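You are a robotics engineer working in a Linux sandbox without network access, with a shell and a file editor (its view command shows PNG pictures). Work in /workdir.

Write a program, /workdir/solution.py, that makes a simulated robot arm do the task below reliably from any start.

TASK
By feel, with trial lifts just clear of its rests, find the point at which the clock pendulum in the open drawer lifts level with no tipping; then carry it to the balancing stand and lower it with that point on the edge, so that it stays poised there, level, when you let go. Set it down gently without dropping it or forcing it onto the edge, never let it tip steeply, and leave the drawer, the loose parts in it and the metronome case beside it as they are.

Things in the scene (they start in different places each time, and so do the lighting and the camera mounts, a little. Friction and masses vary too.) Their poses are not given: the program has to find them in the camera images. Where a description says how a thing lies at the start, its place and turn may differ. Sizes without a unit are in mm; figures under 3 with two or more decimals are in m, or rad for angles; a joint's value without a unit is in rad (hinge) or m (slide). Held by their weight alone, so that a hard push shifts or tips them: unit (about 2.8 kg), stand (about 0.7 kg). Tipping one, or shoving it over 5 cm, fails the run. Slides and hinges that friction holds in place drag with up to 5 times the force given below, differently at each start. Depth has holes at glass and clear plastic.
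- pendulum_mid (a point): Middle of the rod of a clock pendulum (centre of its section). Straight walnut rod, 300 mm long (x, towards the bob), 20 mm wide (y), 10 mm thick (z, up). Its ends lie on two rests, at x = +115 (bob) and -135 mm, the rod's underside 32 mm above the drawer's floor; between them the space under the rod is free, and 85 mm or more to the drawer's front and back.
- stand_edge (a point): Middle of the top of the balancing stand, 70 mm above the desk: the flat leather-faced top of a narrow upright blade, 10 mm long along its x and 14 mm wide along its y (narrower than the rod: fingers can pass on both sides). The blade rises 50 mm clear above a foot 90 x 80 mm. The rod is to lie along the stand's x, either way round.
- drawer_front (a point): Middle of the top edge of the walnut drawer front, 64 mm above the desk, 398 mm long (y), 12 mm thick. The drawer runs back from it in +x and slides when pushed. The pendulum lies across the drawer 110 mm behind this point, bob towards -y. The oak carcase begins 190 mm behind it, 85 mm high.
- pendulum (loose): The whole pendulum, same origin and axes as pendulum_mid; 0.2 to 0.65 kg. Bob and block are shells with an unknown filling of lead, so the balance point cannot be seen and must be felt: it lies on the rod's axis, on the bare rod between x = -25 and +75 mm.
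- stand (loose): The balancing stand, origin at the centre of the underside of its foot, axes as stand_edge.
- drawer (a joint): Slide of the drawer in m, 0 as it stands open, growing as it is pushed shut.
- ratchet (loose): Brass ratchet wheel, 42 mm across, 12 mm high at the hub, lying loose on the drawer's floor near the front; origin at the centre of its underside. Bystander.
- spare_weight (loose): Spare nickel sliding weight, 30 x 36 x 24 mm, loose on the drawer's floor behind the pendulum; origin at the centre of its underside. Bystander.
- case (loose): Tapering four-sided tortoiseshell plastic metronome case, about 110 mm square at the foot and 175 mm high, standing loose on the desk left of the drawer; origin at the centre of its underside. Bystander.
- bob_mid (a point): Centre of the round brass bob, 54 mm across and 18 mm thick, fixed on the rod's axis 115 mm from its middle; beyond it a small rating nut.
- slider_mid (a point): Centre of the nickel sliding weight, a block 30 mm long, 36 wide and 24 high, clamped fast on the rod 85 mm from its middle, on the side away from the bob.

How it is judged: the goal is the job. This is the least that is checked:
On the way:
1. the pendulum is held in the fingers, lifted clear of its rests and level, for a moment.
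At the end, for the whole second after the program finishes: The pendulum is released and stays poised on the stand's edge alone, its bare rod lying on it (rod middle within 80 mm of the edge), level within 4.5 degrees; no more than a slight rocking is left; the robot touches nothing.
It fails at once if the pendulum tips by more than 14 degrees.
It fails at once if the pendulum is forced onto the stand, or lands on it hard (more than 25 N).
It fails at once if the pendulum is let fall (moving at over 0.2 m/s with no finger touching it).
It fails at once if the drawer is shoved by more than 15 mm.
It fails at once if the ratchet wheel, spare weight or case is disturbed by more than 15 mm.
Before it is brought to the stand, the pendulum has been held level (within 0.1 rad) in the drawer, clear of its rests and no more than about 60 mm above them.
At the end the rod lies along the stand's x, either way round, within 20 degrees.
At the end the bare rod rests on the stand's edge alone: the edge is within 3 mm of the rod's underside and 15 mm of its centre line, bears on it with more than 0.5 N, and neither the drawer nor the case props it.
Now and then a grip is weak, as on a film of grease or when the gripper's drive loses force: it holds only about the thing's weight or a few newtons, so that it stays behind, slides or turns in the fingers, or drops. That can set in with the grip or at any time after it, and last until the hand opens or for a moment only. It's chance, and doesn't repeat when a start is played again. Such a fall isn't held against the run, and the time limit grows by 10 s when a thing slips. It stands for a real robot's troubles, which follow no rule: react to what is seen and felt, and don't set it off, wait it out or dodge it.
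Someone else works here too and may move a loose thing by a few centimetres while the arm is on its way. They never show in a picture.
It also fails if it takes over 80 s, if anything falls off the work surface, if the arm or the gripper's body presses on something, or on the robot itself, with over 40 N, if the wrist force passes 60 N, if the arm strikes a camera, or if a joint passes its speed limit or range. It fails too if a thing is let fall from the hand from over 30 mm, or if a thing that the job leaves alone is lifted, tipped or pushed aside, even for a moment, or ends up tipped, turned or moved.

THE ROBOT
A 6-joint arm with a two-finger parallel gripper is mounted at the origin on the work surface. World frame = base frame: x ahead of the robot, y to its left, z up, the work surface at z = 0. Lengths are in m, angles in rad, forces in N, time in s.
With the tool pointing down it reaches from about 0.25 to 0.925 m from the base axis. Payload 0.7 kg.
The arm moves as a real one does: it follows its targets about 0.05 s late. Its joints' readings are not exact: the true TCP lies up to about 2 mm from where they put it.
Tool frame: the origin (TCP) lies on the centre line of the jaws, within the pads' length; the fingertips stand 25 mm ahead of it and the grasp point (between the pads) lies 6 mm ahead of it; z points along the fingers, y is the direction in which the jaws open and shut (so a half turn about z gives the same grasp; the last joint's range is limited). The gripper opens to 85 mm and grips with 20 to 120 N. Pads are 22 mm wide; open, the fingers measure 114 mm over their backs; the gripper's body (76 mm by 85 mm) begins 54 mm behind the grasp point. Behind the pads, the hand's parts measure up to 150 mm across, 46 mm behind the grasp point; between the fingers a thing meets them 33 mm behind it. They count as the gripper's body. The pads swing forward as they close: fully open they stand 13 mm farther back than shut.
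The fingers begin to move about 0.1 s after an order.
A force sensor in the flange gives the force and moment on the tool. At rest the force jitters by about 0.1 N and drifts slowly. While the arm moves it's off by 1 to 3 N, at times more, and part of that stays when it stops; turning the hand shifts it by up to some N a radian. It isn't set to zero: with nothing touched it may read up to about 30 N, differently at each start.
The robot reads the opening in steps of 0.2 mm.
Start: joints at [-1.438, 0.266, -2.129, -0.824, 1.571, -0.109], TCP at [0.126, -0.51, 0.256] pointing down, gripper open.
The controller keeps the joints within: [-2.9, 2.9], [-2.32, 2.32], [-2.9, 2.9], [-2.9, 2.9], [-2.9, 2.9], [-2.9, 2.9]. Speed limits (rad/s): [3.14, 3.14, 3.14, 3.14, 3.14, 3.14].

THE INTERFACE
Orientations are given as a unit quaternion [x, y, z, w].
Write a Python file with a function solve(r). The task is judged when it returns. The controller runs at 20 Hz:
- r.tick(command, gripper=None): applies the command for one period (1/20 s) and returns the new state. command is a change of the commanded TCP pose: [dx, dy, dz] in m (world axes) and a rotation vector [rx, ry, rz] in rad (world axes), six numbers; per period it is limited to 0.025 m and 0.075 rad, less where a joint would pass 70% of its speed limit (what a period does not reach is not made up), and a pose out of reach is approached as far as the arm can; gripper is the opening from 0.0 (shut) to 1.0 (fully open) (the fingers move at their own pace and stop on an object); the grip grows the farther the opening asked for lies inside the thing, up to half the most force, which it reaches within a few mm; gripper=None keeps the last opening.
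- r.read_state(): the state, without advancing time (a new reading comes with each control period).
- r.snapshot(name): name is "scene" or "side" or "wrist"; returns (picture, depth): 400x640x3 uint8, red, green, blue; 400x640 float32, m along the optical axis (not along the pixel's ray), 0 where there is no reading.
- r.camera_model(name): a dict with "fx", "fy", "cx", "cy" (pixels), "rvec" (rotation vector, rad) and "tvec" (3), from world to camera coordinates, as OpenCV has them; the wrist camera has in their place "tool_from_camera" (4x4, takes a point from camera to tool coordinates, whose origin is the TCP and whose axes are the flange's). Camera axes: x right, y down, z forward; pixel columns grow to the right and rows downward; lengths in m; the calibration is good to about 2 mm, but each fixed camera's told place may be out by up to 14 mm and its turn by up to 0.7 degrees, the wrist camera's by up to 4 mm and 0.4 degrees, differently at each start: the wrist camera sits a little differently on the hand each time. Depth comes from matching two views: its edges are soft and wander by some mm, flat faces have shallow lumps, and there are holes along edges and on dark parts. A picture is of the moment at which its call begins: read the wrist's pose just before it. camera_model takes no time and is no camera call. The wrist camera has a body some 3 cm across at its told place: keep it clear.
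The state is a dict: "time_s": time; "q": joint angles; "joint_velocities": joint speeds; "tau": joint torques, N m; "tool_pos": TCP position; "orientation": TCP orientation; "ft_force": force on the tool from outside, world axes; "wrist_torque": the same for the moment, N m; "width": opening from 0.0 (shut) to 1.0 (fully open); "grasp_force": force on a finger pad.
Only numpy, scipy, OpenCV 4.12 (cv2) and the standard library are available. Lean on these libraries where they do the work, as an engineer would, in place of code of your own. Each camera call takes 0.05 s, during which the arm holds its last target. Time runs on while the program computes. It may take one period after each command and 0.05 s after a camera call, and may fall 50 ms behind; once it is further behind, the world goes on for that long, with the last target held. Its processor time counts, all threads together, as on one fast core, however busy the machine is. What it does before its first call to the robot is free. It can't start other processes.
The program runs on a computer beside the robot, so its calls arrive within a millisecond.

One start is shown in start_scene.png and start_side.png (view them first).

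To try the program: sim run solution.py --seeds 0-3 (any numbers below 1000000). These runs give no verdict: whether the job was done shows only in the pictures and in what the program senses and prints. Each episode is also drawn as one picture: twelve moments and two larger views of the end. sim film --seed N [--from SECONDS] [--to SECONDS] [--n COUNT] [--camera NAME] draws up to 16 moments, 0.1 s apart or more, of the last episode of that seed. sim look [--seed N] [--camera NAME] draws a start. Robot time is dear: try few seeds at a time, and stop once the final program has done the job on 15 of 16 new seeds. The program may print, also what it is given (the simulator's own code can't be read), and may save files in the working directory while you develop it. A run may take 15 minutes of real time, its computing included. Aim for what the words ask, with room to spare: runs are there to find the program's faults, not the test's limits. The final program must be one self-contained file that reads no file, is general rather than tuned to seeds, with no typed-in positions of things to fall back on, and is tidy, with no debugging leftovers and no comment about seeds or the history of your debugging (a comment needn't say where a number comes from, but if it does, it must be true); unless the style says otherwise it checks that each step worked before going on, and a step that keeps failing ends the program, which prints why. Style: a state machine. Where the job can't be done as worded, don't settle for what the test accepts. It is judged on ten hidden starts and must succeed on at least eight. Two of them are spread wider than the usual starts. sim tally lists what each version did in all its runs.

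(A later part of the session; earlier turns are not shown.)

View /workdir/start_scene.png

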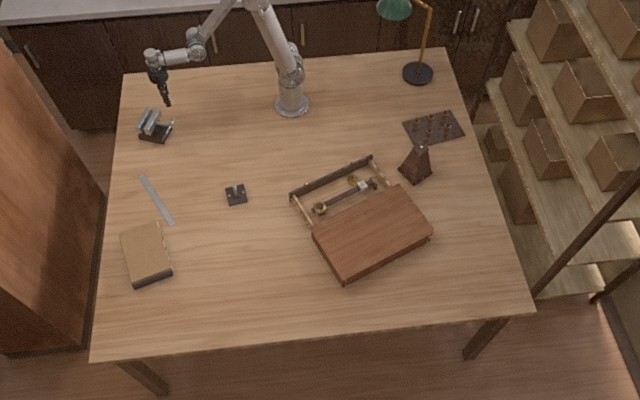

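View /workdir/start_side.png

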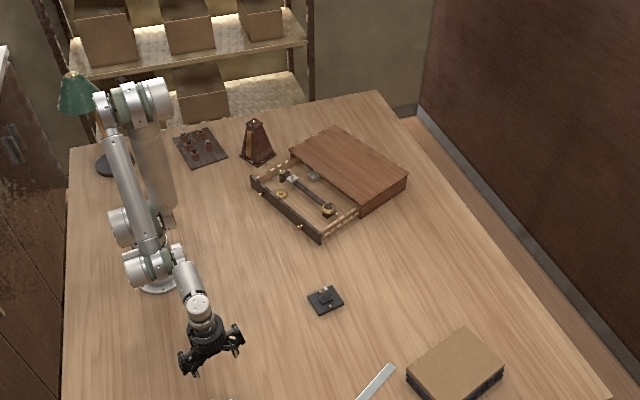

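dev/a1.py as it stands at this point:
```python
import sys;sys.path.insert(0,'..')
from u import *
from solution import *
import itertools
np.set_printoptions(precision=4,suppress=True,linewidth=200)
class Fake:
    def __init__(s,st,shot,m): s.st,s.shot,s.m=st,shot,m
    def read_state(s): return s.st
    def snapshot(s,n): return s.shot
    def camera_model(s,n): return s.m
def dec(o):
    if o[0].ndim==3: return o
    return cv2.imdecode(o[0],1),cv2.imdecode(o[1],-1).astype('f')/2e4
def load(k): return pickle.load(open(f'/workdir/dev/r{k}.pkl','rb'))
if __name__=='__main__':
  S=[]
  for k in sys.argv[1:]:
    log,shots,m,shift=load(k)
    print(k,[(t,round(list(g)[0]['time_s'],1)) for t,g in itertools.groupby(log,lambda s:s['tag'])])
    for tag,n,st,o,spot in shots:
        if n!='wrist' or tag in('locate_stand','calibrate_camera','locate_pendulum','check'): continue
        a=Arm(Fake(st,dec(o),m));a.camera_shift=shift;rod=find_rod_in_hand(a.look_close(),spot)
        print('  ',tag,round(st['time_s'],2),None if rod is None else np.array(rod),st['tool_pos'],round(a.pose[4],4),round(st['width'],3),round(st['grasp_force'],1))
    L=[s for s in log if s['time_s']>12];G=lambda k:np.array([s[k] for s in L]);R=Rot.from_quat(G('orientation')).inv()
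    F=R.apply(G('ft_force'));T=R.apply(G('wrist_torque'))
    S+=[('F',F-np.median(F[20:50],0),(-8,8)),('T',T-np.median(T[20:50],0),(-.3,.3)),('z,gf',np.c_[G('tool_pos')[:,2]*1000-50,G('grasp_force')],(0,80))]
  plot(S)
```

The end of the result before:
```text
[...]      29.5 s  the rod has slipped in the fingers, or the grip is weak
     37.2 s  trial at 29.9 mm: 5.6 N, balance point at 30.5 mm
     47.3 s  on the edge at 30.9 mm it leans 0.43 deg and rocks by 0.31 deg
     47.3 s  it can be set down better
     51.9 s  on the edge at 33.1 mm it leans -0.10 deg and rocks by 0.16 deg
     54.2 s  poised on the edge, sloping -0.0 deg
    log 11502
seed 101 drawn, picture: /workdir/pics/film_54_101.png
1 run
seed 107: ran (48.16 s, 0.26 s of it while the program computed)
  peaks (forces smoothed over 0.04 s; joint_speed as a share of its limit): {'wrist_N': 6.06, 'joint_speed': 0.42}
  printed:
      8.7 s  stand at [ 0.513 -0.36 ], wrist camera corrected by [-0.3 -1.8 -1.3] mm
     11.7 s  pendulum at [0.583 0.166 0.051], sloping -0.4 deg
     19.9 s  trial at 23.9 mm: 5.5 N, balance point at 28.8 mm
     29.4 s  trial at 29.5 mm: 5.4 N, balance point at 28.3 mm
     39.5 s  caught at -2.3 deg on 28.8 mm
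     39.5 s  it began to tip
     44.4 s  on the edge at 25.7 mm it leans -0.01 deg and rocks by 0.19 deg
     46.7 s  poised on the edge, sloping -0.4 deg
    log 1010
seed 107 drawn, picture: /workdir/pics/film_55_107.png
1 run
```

```bash
cd /workdir/dev; cat > a9.py <<'E'
from a1 import *
import glob
for k,err in (('11502',2.2),('1010',-2.7),('13974',-1.8),('12857',-.3),('5442',0),('4553',-.5),('11922',-1),('6795',0),('150',-.4),('3102',.5),('5744',0),('2379',.9),('6034',0),('2536',-.2),('6423',1.2)):
    log,shots,m,shift=load(k);print(k,'true-est',err,'cam',shift)
    sc=Scale();first=True
    for t,g in itertools.groupby(log,lambda s:s['tag']):
        g=list(g)
        if t in('tare','weigh','survey','calibrate_camera') or (t=='straddle' and len(g)>70):
            if t in('tare','weigh'):
                if len(g)<30: continue
                g=g[:len(g)//20*20]
            elif t=='straddle': g=g[-43:-3]
            else: g=g[-3:]
            R=Rot.from_quat([s['orientation'] for s in g]).inv()
            x=np.array([R.apply([s['ft_force'] for s in g]).mean(0),R.apply([s['wrist_torque'] for s in g]).mean(0)])
            if t!='weigh': sc.add_empty(x,len(g)*.05);continue
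            F,T=x-sc.empty[-1][0];dn=R[-1].apply([0,0,-1]);W=F@dn;G=W*dn;M=T-np.cross(sc.error_point(),F-G)
            print('  F',F.round(2),'T',T,'x,y mm',round((.156*G[0]-M[1])/G[2]*1e3,1),round((.156*G[1]+M[0])/G[2]*1e3,1),'r',sc.error_point(),'dn',dn[:2])
    sl=[];seen=[]
    for tag,n,st,o,spot in shots:
        if tag=='calibrate_camera':
            a=Arm(Fake(st,dec(o),m));sl.append(desk_slope(a.look(),st['tool_pos'],0)),sl.append(desk_slope(a.look(),st['tool_pos'],np.pi/2))
        if tag in('weigh','sight_edge','lower'):
            a=Arm(Fake(st,dec(o),m));a.camera_shift=shift;p=a.look_close(1);rod=find_rod_in_hand(p,spot)
            w=p[:,2]-(rod.depth-.005-np.tan(rod.pitch)*p[:,0]);q=p[(abs(p[:,1])<.008)&(p[:,0]>.03)&(abs(w+.007)<.0015)]
            if len(q)>20: seen.append((tag[:2],round(float(np.percentile(q[:,0],1)*1e3-70-spot*1e3),1)))
    print('   world tilt',(np.array(sl[:2])+sl[4:6])/2,seen)
E
python3 a9.py
```

```text
11502 true-est 2.2 cam [ 0.0013 -0.0009  0.0013]
  F [-0.12 -0.18  5.59] T [-0.0007  0.0328 -0.0031] x,y mm -5.5 0.2 r [ 0.0425  0.0186 -0.0176] dn [ 0.0003 -0.0016]
  F [-0.19  0.    5.61] T [0.0022 0.0069 0.0008] x,y mm -0.6 0.2 r [ 0.0425  0.0186 -0.0175] dn [ 0.0001 -0.0011]
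  F [-0.06 -0.09  5.47] T [-0.0021  0.0082 -0.0068] x,y mm -1.2 -0.5 r [ 0.0424  0.0187 -0.0175] dn [ 0.0005 -0.0023]
   world tilt [0.0024 0.0001] [('we', 0.6), ('we', 0.0), ('we', -0.6), ('si', -0.6), ('lo', -0.5), ('lo', -0.6)]
1010 true-est -2.7 cam [-0.0003 -0.0018 -0.0013]
  F [-0.11  0.02  5.47] T [0.0014 0.0214 0.0037] x,y mm -5.0 -0.1 r [-0.0427  0.0343 -0.0167] dn [-0.008  -0.0016]
  F [-0.2  -0.04  5.42] T [ 0.0064 -0.0119  0.0034] x,y mm 1.4 1.0 r [-0.0426  0.0343 -0.0168] dn [-0.0078 -0.0017]
   world tilt [ 0.0024 -0.0003] [('we', -1.0), ('we', -0.4), ('si', -0.4), ('lo', -0.4), ('lo', -0.0)]
13974 true-est -1.8 cam [-0.0028 -0.0008  0.0023]
  F [ 0.04 -0.16  5.41] T [-0.0081  0.0574  0.    ] x,y mm -11.5 -0.7 r [-0.0105  0.0352 -0.039 ] dn [-0.0029 -0.0017]
  F [ 0.17 -0.1   5.72] T [ 0.0023 -0.0079 -0.0052] x,y mm -0.3 0.8 r [-0.0104  0.0352 -0.039 ] dn [-0.0028 -0.0014]
   world tilt [0.0023 0.0001] [('we', -0.3)]
12857 true-est -0.3 cam [-0.0006 -0.0014 -0.0026]
  F [-0.2  -0.11  4.35] T [-0.0003  0.0242  0.0014] x,y mm -7.2 -1.2 r [-0.0095  0.0063  0.0306] dn [-0.0018 -0.0034]
  F [-0.11  0.02  4.3 ] T [ 0.0019 -0.007   0.0006] x,y mm 0.7 0.1 r [-0.0095  0.0061  0.0305] dn [-0.0016 -0.0036]
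  F [-0.11 -0.06  4.17] T [-0.0052 -0.0123  0.0012] x,y mm 1.9 -2.1 r [-0.0095  0.0065  0.0306] dn [-0.0019 -0.0036]
   world tilt [0.0024 0.0008] [('we', 0.3), ('we', 0.3)]
5442 true-est 0 cam [-0.0002 -0.0022  0.003 ]
  F [0.02 0.06 4.88] T [-0.0028  0.0781 -0.003 ] x,y mm -16.0 -0.3 r [-0.0226  0.0281  0.0297] dn [-0.0009 -0.0009]
  F [-0.02 -0.18  4.98] T [ 0.0064 -0.0062  0.0071] x,y mm 1.0 0.1 r [-0.0224  0.0281  0.0297] dn [-0.0007 -0.0011]
   world tilt [ 0.0024 -0.0002] [('we', 0.0)]
4553 true-est -0.5 cam [0.0002 0.0007 0.0006]
  F [-0.05  0.02  4.98] T [-0.004   0.0723  0.0002] x,y mm -15.8 -1.0 r [-0.0144 -0.0068 -0.004 ] dn [-0.0084 -0.0013]
  F [0.02 0.03 4.81] T [-0.0012 -0.0122 -0.0024] x,y mm 1.2 -0.4 r [-0.0144 -0.0068 -0.004 ] dn [-0.0085 -0.001 ]
   world tilt [ 0.0024 -0.    ] [('we', -0.3)]
11922 true-est -1 cam [-0.0001 -0.0014  0.0011]
  F [-0.04  0.18  4.86] T [-0.0018  0.0532  0.0004] x,y mm -10.7 -0.1 r [-0.0077  0.021   0.0104] dn [ 0.0023 -0.001 ]
  F [0.07 0.08 4.73] T [-0.0018 -0.0031  0.0005] x,y mm 1.2 -0.5 r [-0.0077  0.021   0.0104] dn [ 0.0025 -0.0019]
   world tilt [0.0023 0.0004] [('we', 0.7)]
6795 true-est 0 cam [ 0.0015 -0.0021  0.0008]
  F [-0.07 -0.01  3.9 ] T [-0.0058  0.1332  0.0004] x,y mm -34.5 -1.7 r [-0.0061 -0.0202 -0.009 ] dn [-0.0027 -0.0014]
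  F [-0.01  0.    3.86] T [-0.0033 -0.0031 -0.0005] x,y mm 0.4 -1.0 r [-0.0061 -0.0202 -0.009 ] dn [-0.0027 -0.0011]
   world tilt [0.0023 0.0003] [('we', 0.4)]
150 true-est -0.4 cam [ 0.0004 -0.0002  0.0011]
  F [-0.06 -0.17  2.65] T [-0.0018 -0.0228  0.002 ] x,y mm 8.2 -1.1 r [-0.0141 -0.0101  0.0004] dn [-0.0026 -0.0029]
  F [-0.22 -0.09  2.76] T [-0.0037 -0.0051  0.0009] x,y mm 1.4 -1.8 r [-0.0141 -0.0102  0.0004] dn [-0.0027 -0.0029]
  F [ 0.1  -0.01  2.37] T [ 0.0013 -0.0094 -0.0003] x,y mm 3.5 0.1 r [-0.0141 -0.0102  0.0004] dn [-0.0027 -0.0032]
   world tilt [ 0.0023 -0.0006] [('we', 0.5), ('we', 1.3), ('we', 1.6), ('si', 1.6), ('lo', 1.6)]
3102 true-est 0.5 cam [ 0.0004  0.0005 -0.0002]
  F [ 0.06 -0.1   3.35] T [-0.0019 -0.0766  0.0019] x,y mm 23.1 -1.6 r [ 0.0106 -0.0089  0.0228] dn [-0.0016 -0.0024]
  F [ 0.09 -0.05  3.24] T [-0.0023 -0.0044 -0.0017] x,y mm 1.7 -1.4 r [ 0.0108 -0.0089  0.0228] dn [-0.0018 -0.0027]
   world tilt [ 0.0023 -0.0003] [('we', 1.2), ('we', 2.0), ('si', 2.0), ('lo', 2.0)]
5744 true-est 0 cam [-0.0006 -0.0027  0.0017]
  F [ 0.04 -0.19  5.6 ] T [-0.0041  0.0324  0.0052] x,y mm -6.8 -0.8 r [-0.0141 -0.0133 -0.0067] dn [-0.0059 -0.0017]
  F [-0.08 -0.08  5.73] T [-0.006  -0.0053  0.0031] x,y mm 0.1 -1.3 r [-0.014  -0.0133 -0.0067] dn [-0.0055 -0.0024]
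   world tilt [ 0.0024 -0.0009] [('we', -0.2), ('we', -1.0), ('si', -1.1), ('lo', -1.0)]
2379 true-est 0.9 cam [-0.0029 -0.0023 -0.0016]
  F [0.04 0.21 5.08] T [-0.0195  0.0016 -0.0065] x,y mm -0.1 -1.5 r [-0.0227 -0.0336  0.0612] dn [-0.0033 -0.0017]
   world tilt [ 0.0024 -0.0004] [('we', -0.4), ('si', -0.3), ('lo', -0.2)]
6034 true-est 0 cam [ 0.0021 -0.002   0.0021]
  F [-0.08  0.21  4.35] T [-0.0081  0.1303  0.0011] x,y mm -30.5 -2.0 r [-0.0222 -0.0273  0.0017] dn [-0.0032 -0.0016]
  F [ 0.06 -0.09  4.67] T [-0.0059  0.1762 -0.001 ] x,y mm -38.2 -1.5 r [-0.0222 -0.0271  0.0017] dn [-0.0033 -0.0011]
  F [-0.03 -0.13  4.73] T [-0.0088 -0.0012  0.0006] x,y mm -0.2 -2.1 r [-0.0221 -0.027   0.0017] dn [-0.0029 -0.0015]
   world tilt [ 0.0023 -0.0004] [('we', -0.4), ('we', 0.1)]
2536 true-est -0.2 cam [-0.001   0.0024  0.0028]
  F [ 0.07 -0.15  5.15] T [-0.0068  0.0315 -0.0005] x,y mm -6.1 -0.8 r [ 0.025  -0.0165 -0.0257] dn [ 0.0021 -0.0014]
   world tilt [ 0.0023 -0.0001] [('we', 0.7)]
6423 true-est 1.2 cam [ 0.0017 -0.0005  0.0016]
  F [0.03 0.06 3.2 ] T [ 0.0009 -0.0254 -0.0017] x,y mm 8.3 0.9 r [-0.0193  0.0214  0.0429] dn [-0.     -0.0016]
  F [ 0.01 -0.17  3.23] T [ 0.0105 -0.0071  0.0028] x,y mm 2.4 0.7 r [-0.0192  0.0215  0.0429] dn [ 0.0004 -0.003 ]
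   world tilt [0.0023 0.0004] [('we', 0.4), ('we', 0.5), ('si', 0.5), ('lo', 0.4)]
```

```bash
cd /workdir; md5sum solution.py; sim run solution.py --seeds 200-207 | grep -v "stand at\|drawn"
```

```text
971a99e686844d71443975d788afcfbe  solution.py
seed 200: ran (53.65 s, 0.2 s of it while the program computed)
  peaks (forces smoothed over 0.04 s; joint_speed as a share of its limit): {'wrist_N': 7.0, 'joint_speed': 0.42}
  printed:
     11.4 s  pendulum at [0.671 0.11  0.051], sloping -0.2 deg
     17.4 s  not clear of the rests: the rod sank 8 mm in the fingers and turned 0.0 deg
     25.1 s  trial at 23.2 mm: 4.2 N, balance point at 42.3 mm
     37.0 s  trial at 43.1 mm: 4.2 N, balance point at 44.3 mm
     50.0 s  on the edge at 44.6 mm it leans 0.02 deg and rocks by 0.06 deg
     52.3 s  poised on the edge, sloping -0.0 deg
seed 201: ran (44.3 s, 0.25 s of it while the program computed)
  peaks (forces smoothed over 0.04 s; joint_speed as a share of its limit): {'wrist_N': 4.58, 'joint_speed': 0.42}
  printed:
     11.3 s  pendulum at [0.659 0.024 0.051], sloping -0.2 deg
     19.6 s  trial at 23.7 mm: 3.9 N, balance point at 16.9 mm
     31.1 s  trial at 17.3 mm: 3.8 N, balance point at 16.5 mm
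     40.6 s  on the edge at 16.9 mm it leans 0.07 deg and rocks by 0.09 deg
     43.0 s  poised on the edge, sloping -0.2 deg
seed 202: ran (55.37 s, 0.22 s of it while the program computed)
  peaks (forces smoothed over 0.04 s; joint_speed as a share of its limit): {'wrist_N': 5.39, 'joint_speed': 0.42}
  printed:
     11.7 s  pendulum at [0.606 0.184 0.051], sloping -0.1 deg
     19.9 s  the rod slipped while it was weighed
     27.9 s  trial at 23.5 mm: 3.0 N, balance point at -3.0 mm
     41.7 s  trial at -2.7 mm: 3.1 N, balance point at -2.3 mm
     51.7 s  on the edge at -2.2 mm it leans 0.05 deg and rocks by 0.14 deg
     54.0 s  poised on the edge, sloping -0.3 deg
seed 203: ran (33.67 s, 0.17 s of it while the program computed)
  peaks (forces smoothed over 0.04 s; joint_speed as a share of its limit): {'wrist_N': 4.14, 'joint_speed': 0.42}; upsets: ['stand was moved 23 mm at 3.6 s']
  printed:
     11.9 s  pendulum at [0.522 0.119 0.052], sloping -0.3 deg
     20.0 s  trial at 23.6 mm: 3.5 N, balance point at 21.4 mm
     30.0 s  on the edge at 21.9 mm it leans 0.08 deg and rocks by 0.11 deg
     32.3 s  poised on the edge, sloping -0.4 deg
seed 204: ran (45.79 s, 0.24 s of it while the program computed)
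  peaks (forces smoothed over 0.04 s; joint_speed as a share of its limit): {'wrist_N': 6.06, 'joint_speed': 0.42}
  printed:
     12.5 s  pendulum at [0.619 0.247 0.051], sloping -0.1 deg
     20.6 s  trial at 23.5 mm: 4.5 N, balance point at 14.7 mm
     32.2 s  trial at 14.4 mm: 4.5 N, balance point at 13.2 mm
     42.1 s  on the edge at 13.7 mm it leans 0.11 deg and rocks by 0.15 deg
     44.4 s  poised on the edge, sloping -0.1 deg
seed 205: ran (36.12 s, 0.22 s of it while the program computed)
  peaks (forces smoothed over 0.04 s; joint_speed as a share of its limit): {'wrist_N': 6.3, 'joint_speed': 0.43}; upsets: ['stand was moved 21 mm at 3.3 s']
  printed:
     11.9 s  pendulum at [0.541 0.131 0.051], sloping -0.2 deg
     20.1 s  trial at 23.6 mm: 5.4 N, balance point at 24.5 mm
     29.6 s  on the edge at 24.8 mm it leans -0.39 deg and rocks by 0.37 deg
     29.6 s  it can be set down better
     32.5 s  on the edge at 24.7 mm it leans -0.02 deg and rocks by 0.14 deg
     34.8 s  poised on the edge, sloping -0.2 deg
seed 206: ran (45.65 s, 0.25 s of it while the program computed)
  peaks (forces smoothed over 0.04 s; joint_speed as a share of its limit): {'wrist_N': 6.58, 'joint_speed': 0.42}; upsets: ['stand was moved 22 mm at 3.8 s']
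  printed:
     12.0 s  pendulum at [0.692 0.127 0.051], sloping -0.2 deg
     20.1 s  trial at 23.8 mm: 4.2 N, balance point at 16.4 mm
     31.8 s  trial at 16.7 mm: 4.3 N, balance point at 17.2 mm
     42.0 s  on the edge at 17.7 mm it leans -0.06 deg and rocks by 0.23 deg
     44.3 s  poised on the edge, sloping -0.0 deg
seed 207: ran (45.09 s, 0.19 s of it while the program computed)
  peaks (forces smoothed over 0.04 s; joint_speed as a share of its limit): {'wrist_N': 5.86, 'joint_speed': 0.42}; upsets: ['stand was moved 16 mm at 2.2 s']
  printed:
     12.0 s  pendulum at [0.505 0.184 0.052], sloping -0.3 deg
     20.2 s  trial at 23.6 mm: 4.5 N, balance point at 34.2 mm
     31.8 s  trial at 34.8 mm: 4.3 N, balance point at 34.5 mm
     41.4 s  on the edge at 34.8 mm it leans -0.26 deg and rocks by 0.26 deg
     43.7 s  poised on the edge, sloping -0.2 deg
8 run
```

```bash
cd /workdir; sim run solution.py --seeds 208-215 | grep -v "stand at"; sim tally | tail -8
```

```text
seed 208: ran (42.59 s, 0.24 s of it while the program computed)
  peaks (forces smoothed over 0.04 s; joint_speed as a share of its limit): {'wrist_N': 6.48, 'joint_speed': 0.43}
  printed:
     11.6 s  pendulum at [0.662 0.209 0.052], sloping -0.3 deg
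     19.8 s  trial at 23.8 mm: 5.6 N, balance point at 32.5 mm
     29.4 s  trial at 33.3 mm: 5.6 N, balance point at 32.5 mm
     38.9 s  on the edge at 32.8 mm it leans -0.21 deg and rocks by 0.23 deg
     41.2 s  poised on the edge, sloping -0.1 deg
seed 209: ran (42.13 s, 0.17 s of it while the program computed)
  peaks (forces smoothed over 0.04 s; joint_speed as a share of its limit): {'wrist_N': 6.42, 'joint_speed': 0.43}
  printed:
     11.4 s  pendulum at [0.666 0.161 0.052], sloping -0.4 deg
     19.6 s  trial at 23.9 mm: 5.2 N, balance point at 31.5 mm
     29.0 s  trial at 32.3 mm: 5.2 N, balance point at 31.7 mm
     38.5 s  on the edge at 31.8 mm it leans 0.01 deg and rocks by 0.10 deg
     40.8 s  poised on the edge, sloping -0.3 deg
seed 210: ran (54.73 s, 0.28 s of it while the program computed)
  peaks (forces smoothed over 0.04 s; joint_speed as a share of its limit): {'wrist_N': 7.06, 'joint_speed': 0.43}; upsets: ['stand was moved 23 mm at 3.1 s']
  printed:
     11.3 s  pendulum at [0.592 0.107 0.051], sloping -0.4 deg
     17.3 s  not clear of the rests: the rod sank 9 mm in the fingers and turned -0.0 deg
     25.0 s  trial at 23.4 mm: 4.3 N, balance point at 3.8 mm
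     36.9 s  trial at 3.9 mm: 4.2 N, balance point at 2.6 mm
     46.4 s  on the edge at 2.9 mm it leans -0.34 deg and rocks by 0.31 deg
     46.4 s  it can be set down better
     51.1 s  on the edge at 1.4 mm it leans -0.03 deg and rocks by 0.13 deg
     53.4 s  poised on the edge, sloping -0.5 deg
seed 211: ran (44.5 s, 0.2 s of it while the program computed)
  peaks (forces smoothed over 0.04 s; joint_speed as a share of its limit): {'wrist_N': 4.96, 'joint_speed': 0.42}; upsets: ['stand was moved 22 mm at 3.2 s']
  printed:
     10.9 s  pendulum at [0.643 0.075 0.051], sloping -0.0 deg
     19.1 s  trial at 23.6 mm: 3.9 N, balance point at 47.1 mm
     30.9 s  trial at 48.5 mm: 3.9 N, balance point at 47.9 mm
     40.8 s  on the edge at 48.2 mm it leans 0.02 deg and rocks by 0.10 deg
     43.1 s  poised on the edge, sloping -0.1 deg
seed 212: ran (46.53 s, 0.23 s of it while the program computed)
  peaks (forces smoothed over 0.04 s; joint_speed as a share of its limit): {'wrist_N': 3.57, 'joint_speed': 0.42}
  printed:
     11.7 s  pendulum at [0.583 0.171 0.051], sloping 0.1 deg
     19.8 s  trial at 23.8 mm: 3.0 N, balance point at 28.5 mm
     33.3 s  trial at 29.5 mm: 3.0 N, balance point at 27.2 mm
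     42.9 s  on the edge at 27.6 mm it leans -0.12 deg and rocks by 0.17 deg
     45.2 s  poised on the edge, sloping 0.3 deg
seed 213: ran (42.67 s, 0.22 s of it while the program computed)
  peaks (forces smoothed over 0.04 s; joint_speed as a share of its limit): {'wrist_N': 6.55, 'joint_speed': 0.42}
  printed:
     11.8 s  pendulum at [0.611 0.124 0.051], sloping -0.4 deg
     20.0 s  trial at 23.7 mm: 4.9 N, balance point at 58.2 mm
     30.0 s  trial at 59.5 mm: 4.9 N, balance point at 58.1 mm
     39.0 s  on the edge at 58.4 mm it leans -0.03 deg and rocks by 0.10 deg
     41.3 s  poised on the edge, sloping -0.4 deg
seed 214: ran (49.2 s, 0.25 s of it while the program computed)
  peaks (forces smoothed over 0.04 s; joint_speed as a share of its limit): {'wrist_N': 6.93, 'joint_speed': 0.42}; upsets: ['stand was moved 24 mm at 2.2 s']
  printed:
     11.0 s  pendulum at [0.676 0.002 0.052], sloping 0.1 deg
     19.3 s  trial at 23.7 mm: 4.6 N, balance point at 51.8 mm
     27.2 s  not clear of the rests: the rod sank 8 mm in the fingers and turned -0.0 deg
     35.0 s  trial at 52.8 mm: 4.5 N, balance point at 54.9 mm
     45.5 s  on the edge at 55.4 mm it leans -0.07 deg and rocks by 0.14 deg
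     47.9 s  poised on the edge, sloping 0.2 deg
seed 215: ran (50.73 s, 0.33 s of it while the program computed)
  peaks (forces smoothed over 0.04 s; joint_speed as a share of its limit): {'wrist_N': 7.3, 'joint_speed': 0.43}; upsets: ['stand was moved 25 mm at 2.1 s']
  printed:
     11.0 s  pendulum at [ 0.667 -0.005  0.051], sloping 0.2 deg
     17.1 s  not clear of the rests: the rod sank 8 mm in the fingers and turned 0.0 deg
     24.8 s  trial at 23.6 mm: 3.5 N, balance point at 39.5 mm
     36.4 s  trial at 40.3 mm: 3.4 N, balance point at 40.6 mm
     47.0 s  on the edge at 41.3 mm it leans -0.16 deg and rocks by 0.24 deg
     49.3 s  poised on the edge, sloping 0.1 deg
seed 208 drawn, picture: /workdir/pics/film_71_208.png
seed 209 drawn, picture: /workdir/pics/film_71_209.png
seed 210 drawn, picture: /workdir/pics/film_71_210.png
seed 211 drawn, picture: /workdir/pics/film_71_211.png
seed 212 drawn, picture: /workdir/pics/film_71_212.png
seed 213 drawn, picture: /workdir/pics/film_71_213.png
seed 214 drawn, picture: /workdir/pics/film_71_214.png
seed 215 drawn, picture: /workdir/pics/film_71_215.png
8 run
version 18, dev/run.py: 1 runs, on seeds 6; peak wrist force 6 N, highest fall 0 mm, largest shift of a thing to be left alone 0 mm
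version 19, dev/run.py: 1 runs, on seeds 18; peak wrist force 7 N, highest fall 35 mm, largest shift of a thing to be left alone 1 mm
version 20, dev/run.py: 1 runs, on seeds 17; peak wrist force 7 N, highest fall 0 mm, largest shift of a thing to be left alone 0 mm
version 21, dev/run.py: 1 runs, on seeds 19; peak wrist force 7 N, highest fall 0 mm, largest shift of a thing to be left alone 0 mm
version 22, dev/run.py: 1 runs, on seeds 20; peak wrist force 6 N, highest fall 0 mm, largest shift of a thing to be left alone 0 mm
version 23, solution.py: 8 runs, on seeds 100-107; peak wrist force 7 N, highest fall 0 mm, largest shift of a thing to be left alone 0 mm
version 24, dev/run.py: 2 runs, on seeds 101,107; peak wrist force 8 N, highest fall 0 mm, largest shift of a thing to be left alone 0 mm
version 25, solution.py as it stands: 16 runs, on seeds 200-215; peak wrist force 7 N, highest fall 0 mm, largest shift of a thing to be left alone 0 mm
```

```bash
cd /workdir; python3 -c "
import cv2,glob,numpy as np
o=[]
for s in range(200,216):
    im=cv2.imread(glob.glob(f'pics/film_*_{s}.png')[0]);a=im[675:,150:450];b=im[800:1100,700:1100]
    t=np.hstack([cv2.resize(a,(180,270)),cv2.resize(b,(360,270))]);cv2.putText(t,str(s),(5,20),0,.7,(0,255,255),2);o.append(t)
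cv2.imwrite('dev/o.png',np.vstack([np.hstack(o[i:i+4]) for i in range(0,16,4)]))"; sim tally | head -18; md5sum solution.py; grep -n "open(\|seed\|pickle" solution.py
```

View /workdir/dev/o.png

```text
versions 1-13: 36 runs
version 14, dev/run.py: 1 runs, on seeds 14; peak wrist force 6 N, highest fall 0 mm, largest shift of a thing to be left alone 0 mm
version 15, dev/run.py: 1 runs, on seeds 15; peak wrist force 17 N, highest fall 0 mm, largest shift of a thing to be left alone 0 mm
version 16, dev/run.py: 1 runs, on seeds 16; peak wrist force 9 N, highest fall 34 mm, largest shift of a thing to be left alone 0 mm
version 17, dev/run.py: 1 runs, on seeds 17; peak wrist force 7 N, highest fall 0 mm, largest shift of a thing to be left alone 0 mm
version 18, dev/run.py: 1 runs, on seeds 6; peak wrist force 6 N, highest fall 0 mm, largest shift of a thing to be left alone 0 mm
version 19, dev/run.py: 1 runs, on seeds 18; peak wrist force 7 N, highest fall 35 mm, largest shift of a thing to be left alone 1 mm
version 20, dev/run.py: 1 runs, on seeds 17; peak wrist force 7 N, highest fall 0 mm, largest shift of a thing to be left alone 0 mm
version 21, dev/run.py: 1 runs, on seeds 19; peak wrist force 7 N, highest fall 0 mm, largest shift of a thing to be left alone 0 mm
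version 22, dev/run.py: 1 runs, on seeds 20; peak wrist force 6 N, highest fall 0 mm, largest shift of a thing to be left alone 0 mm
version 23, solution.py: 8 runs, on seeds 100-107; peak wrist force 7 N, highest fall 0 mm, largest shift of a thing to be left alone 0 mm
version 24, dev/run.py: 2 runs, on seeds 101,107; peak wrist force 8 N, highest fall 0 mm, largest shift of a thing to be left alone 0 mm
version 25, solution.py as it stands: 16 runs, on seeds 200-215; peak wrist force 7 N, highest fall 0 mm, largest shift of a thing to be left alone 0 mm
971a99e686844d71443975d788afcfbe  solution.py
```

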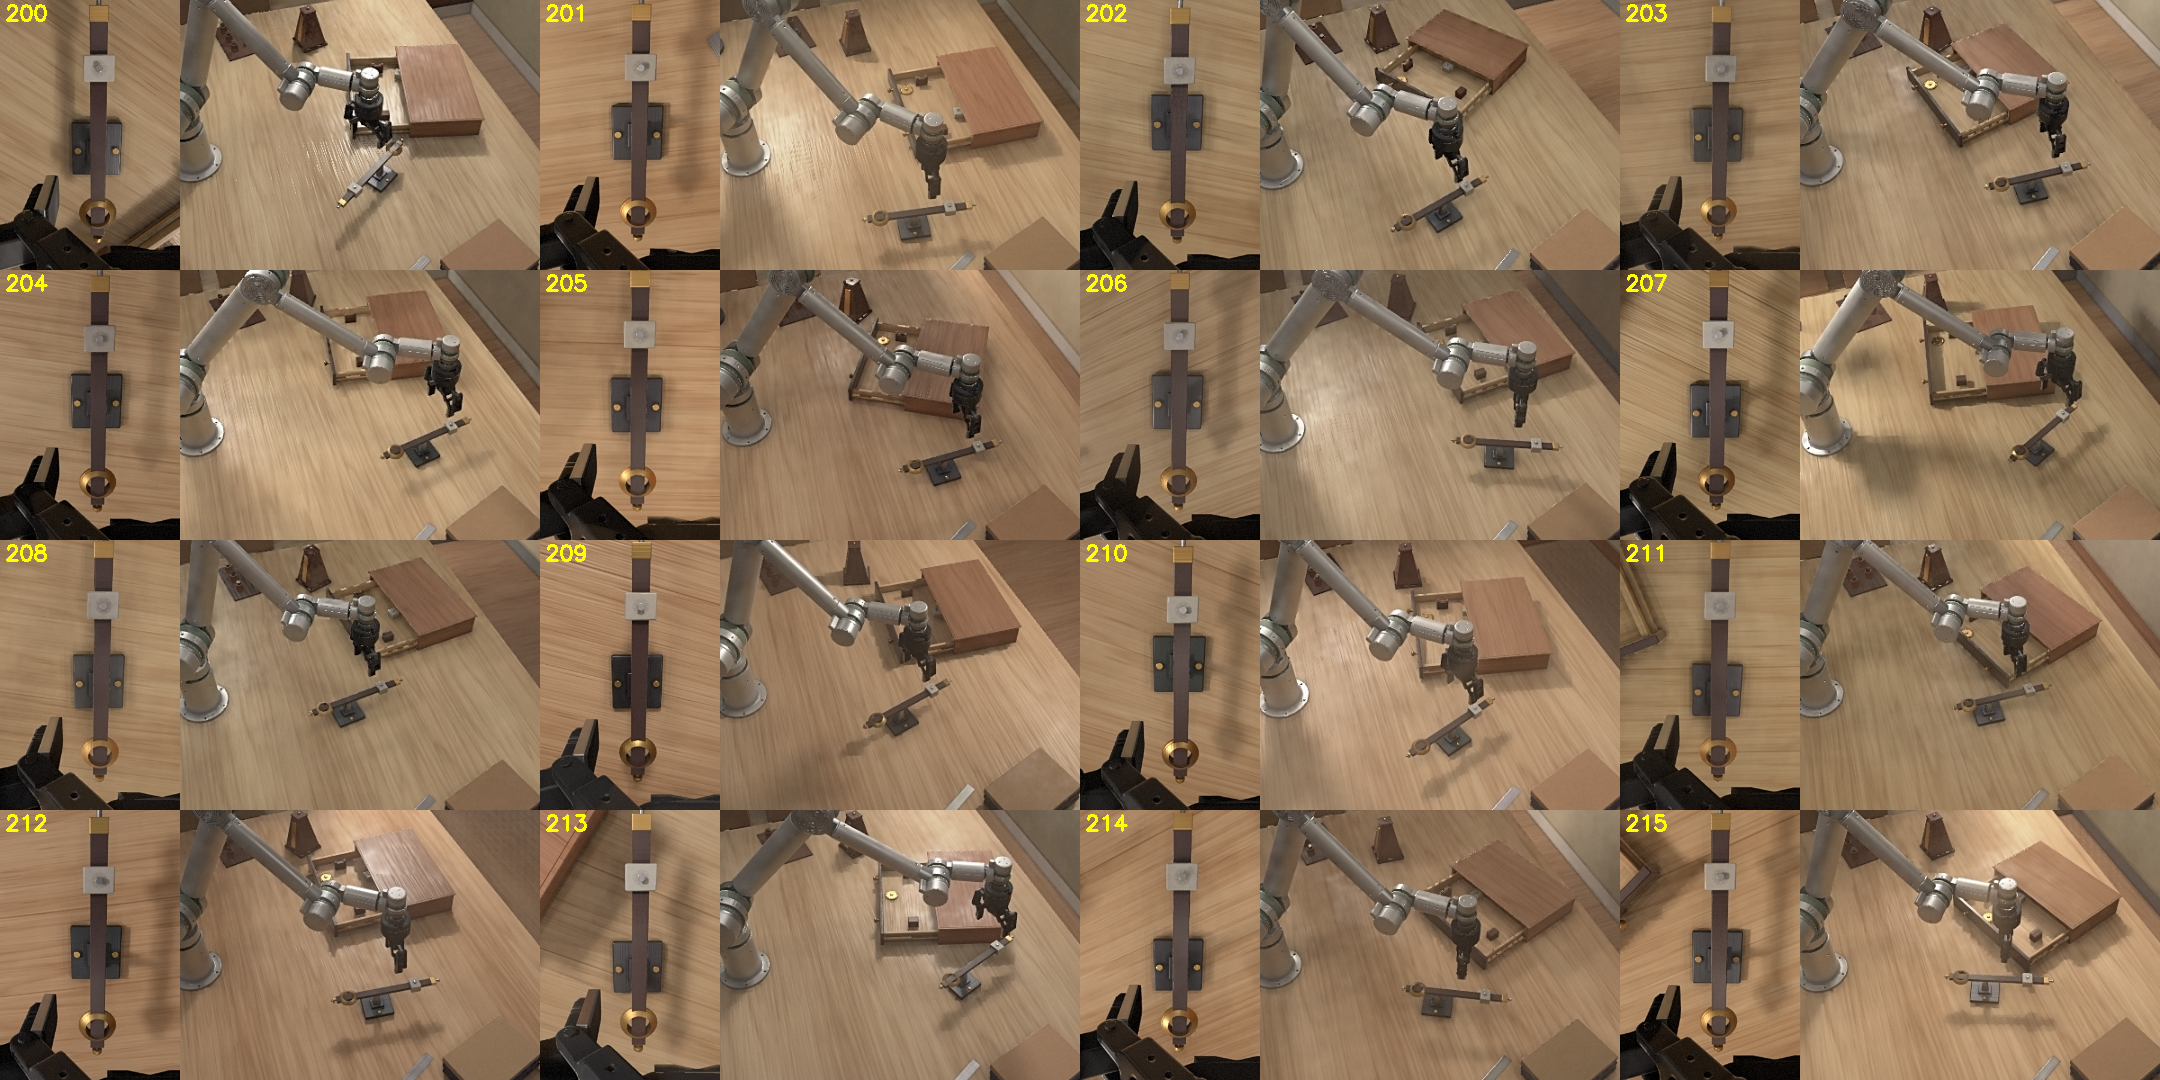

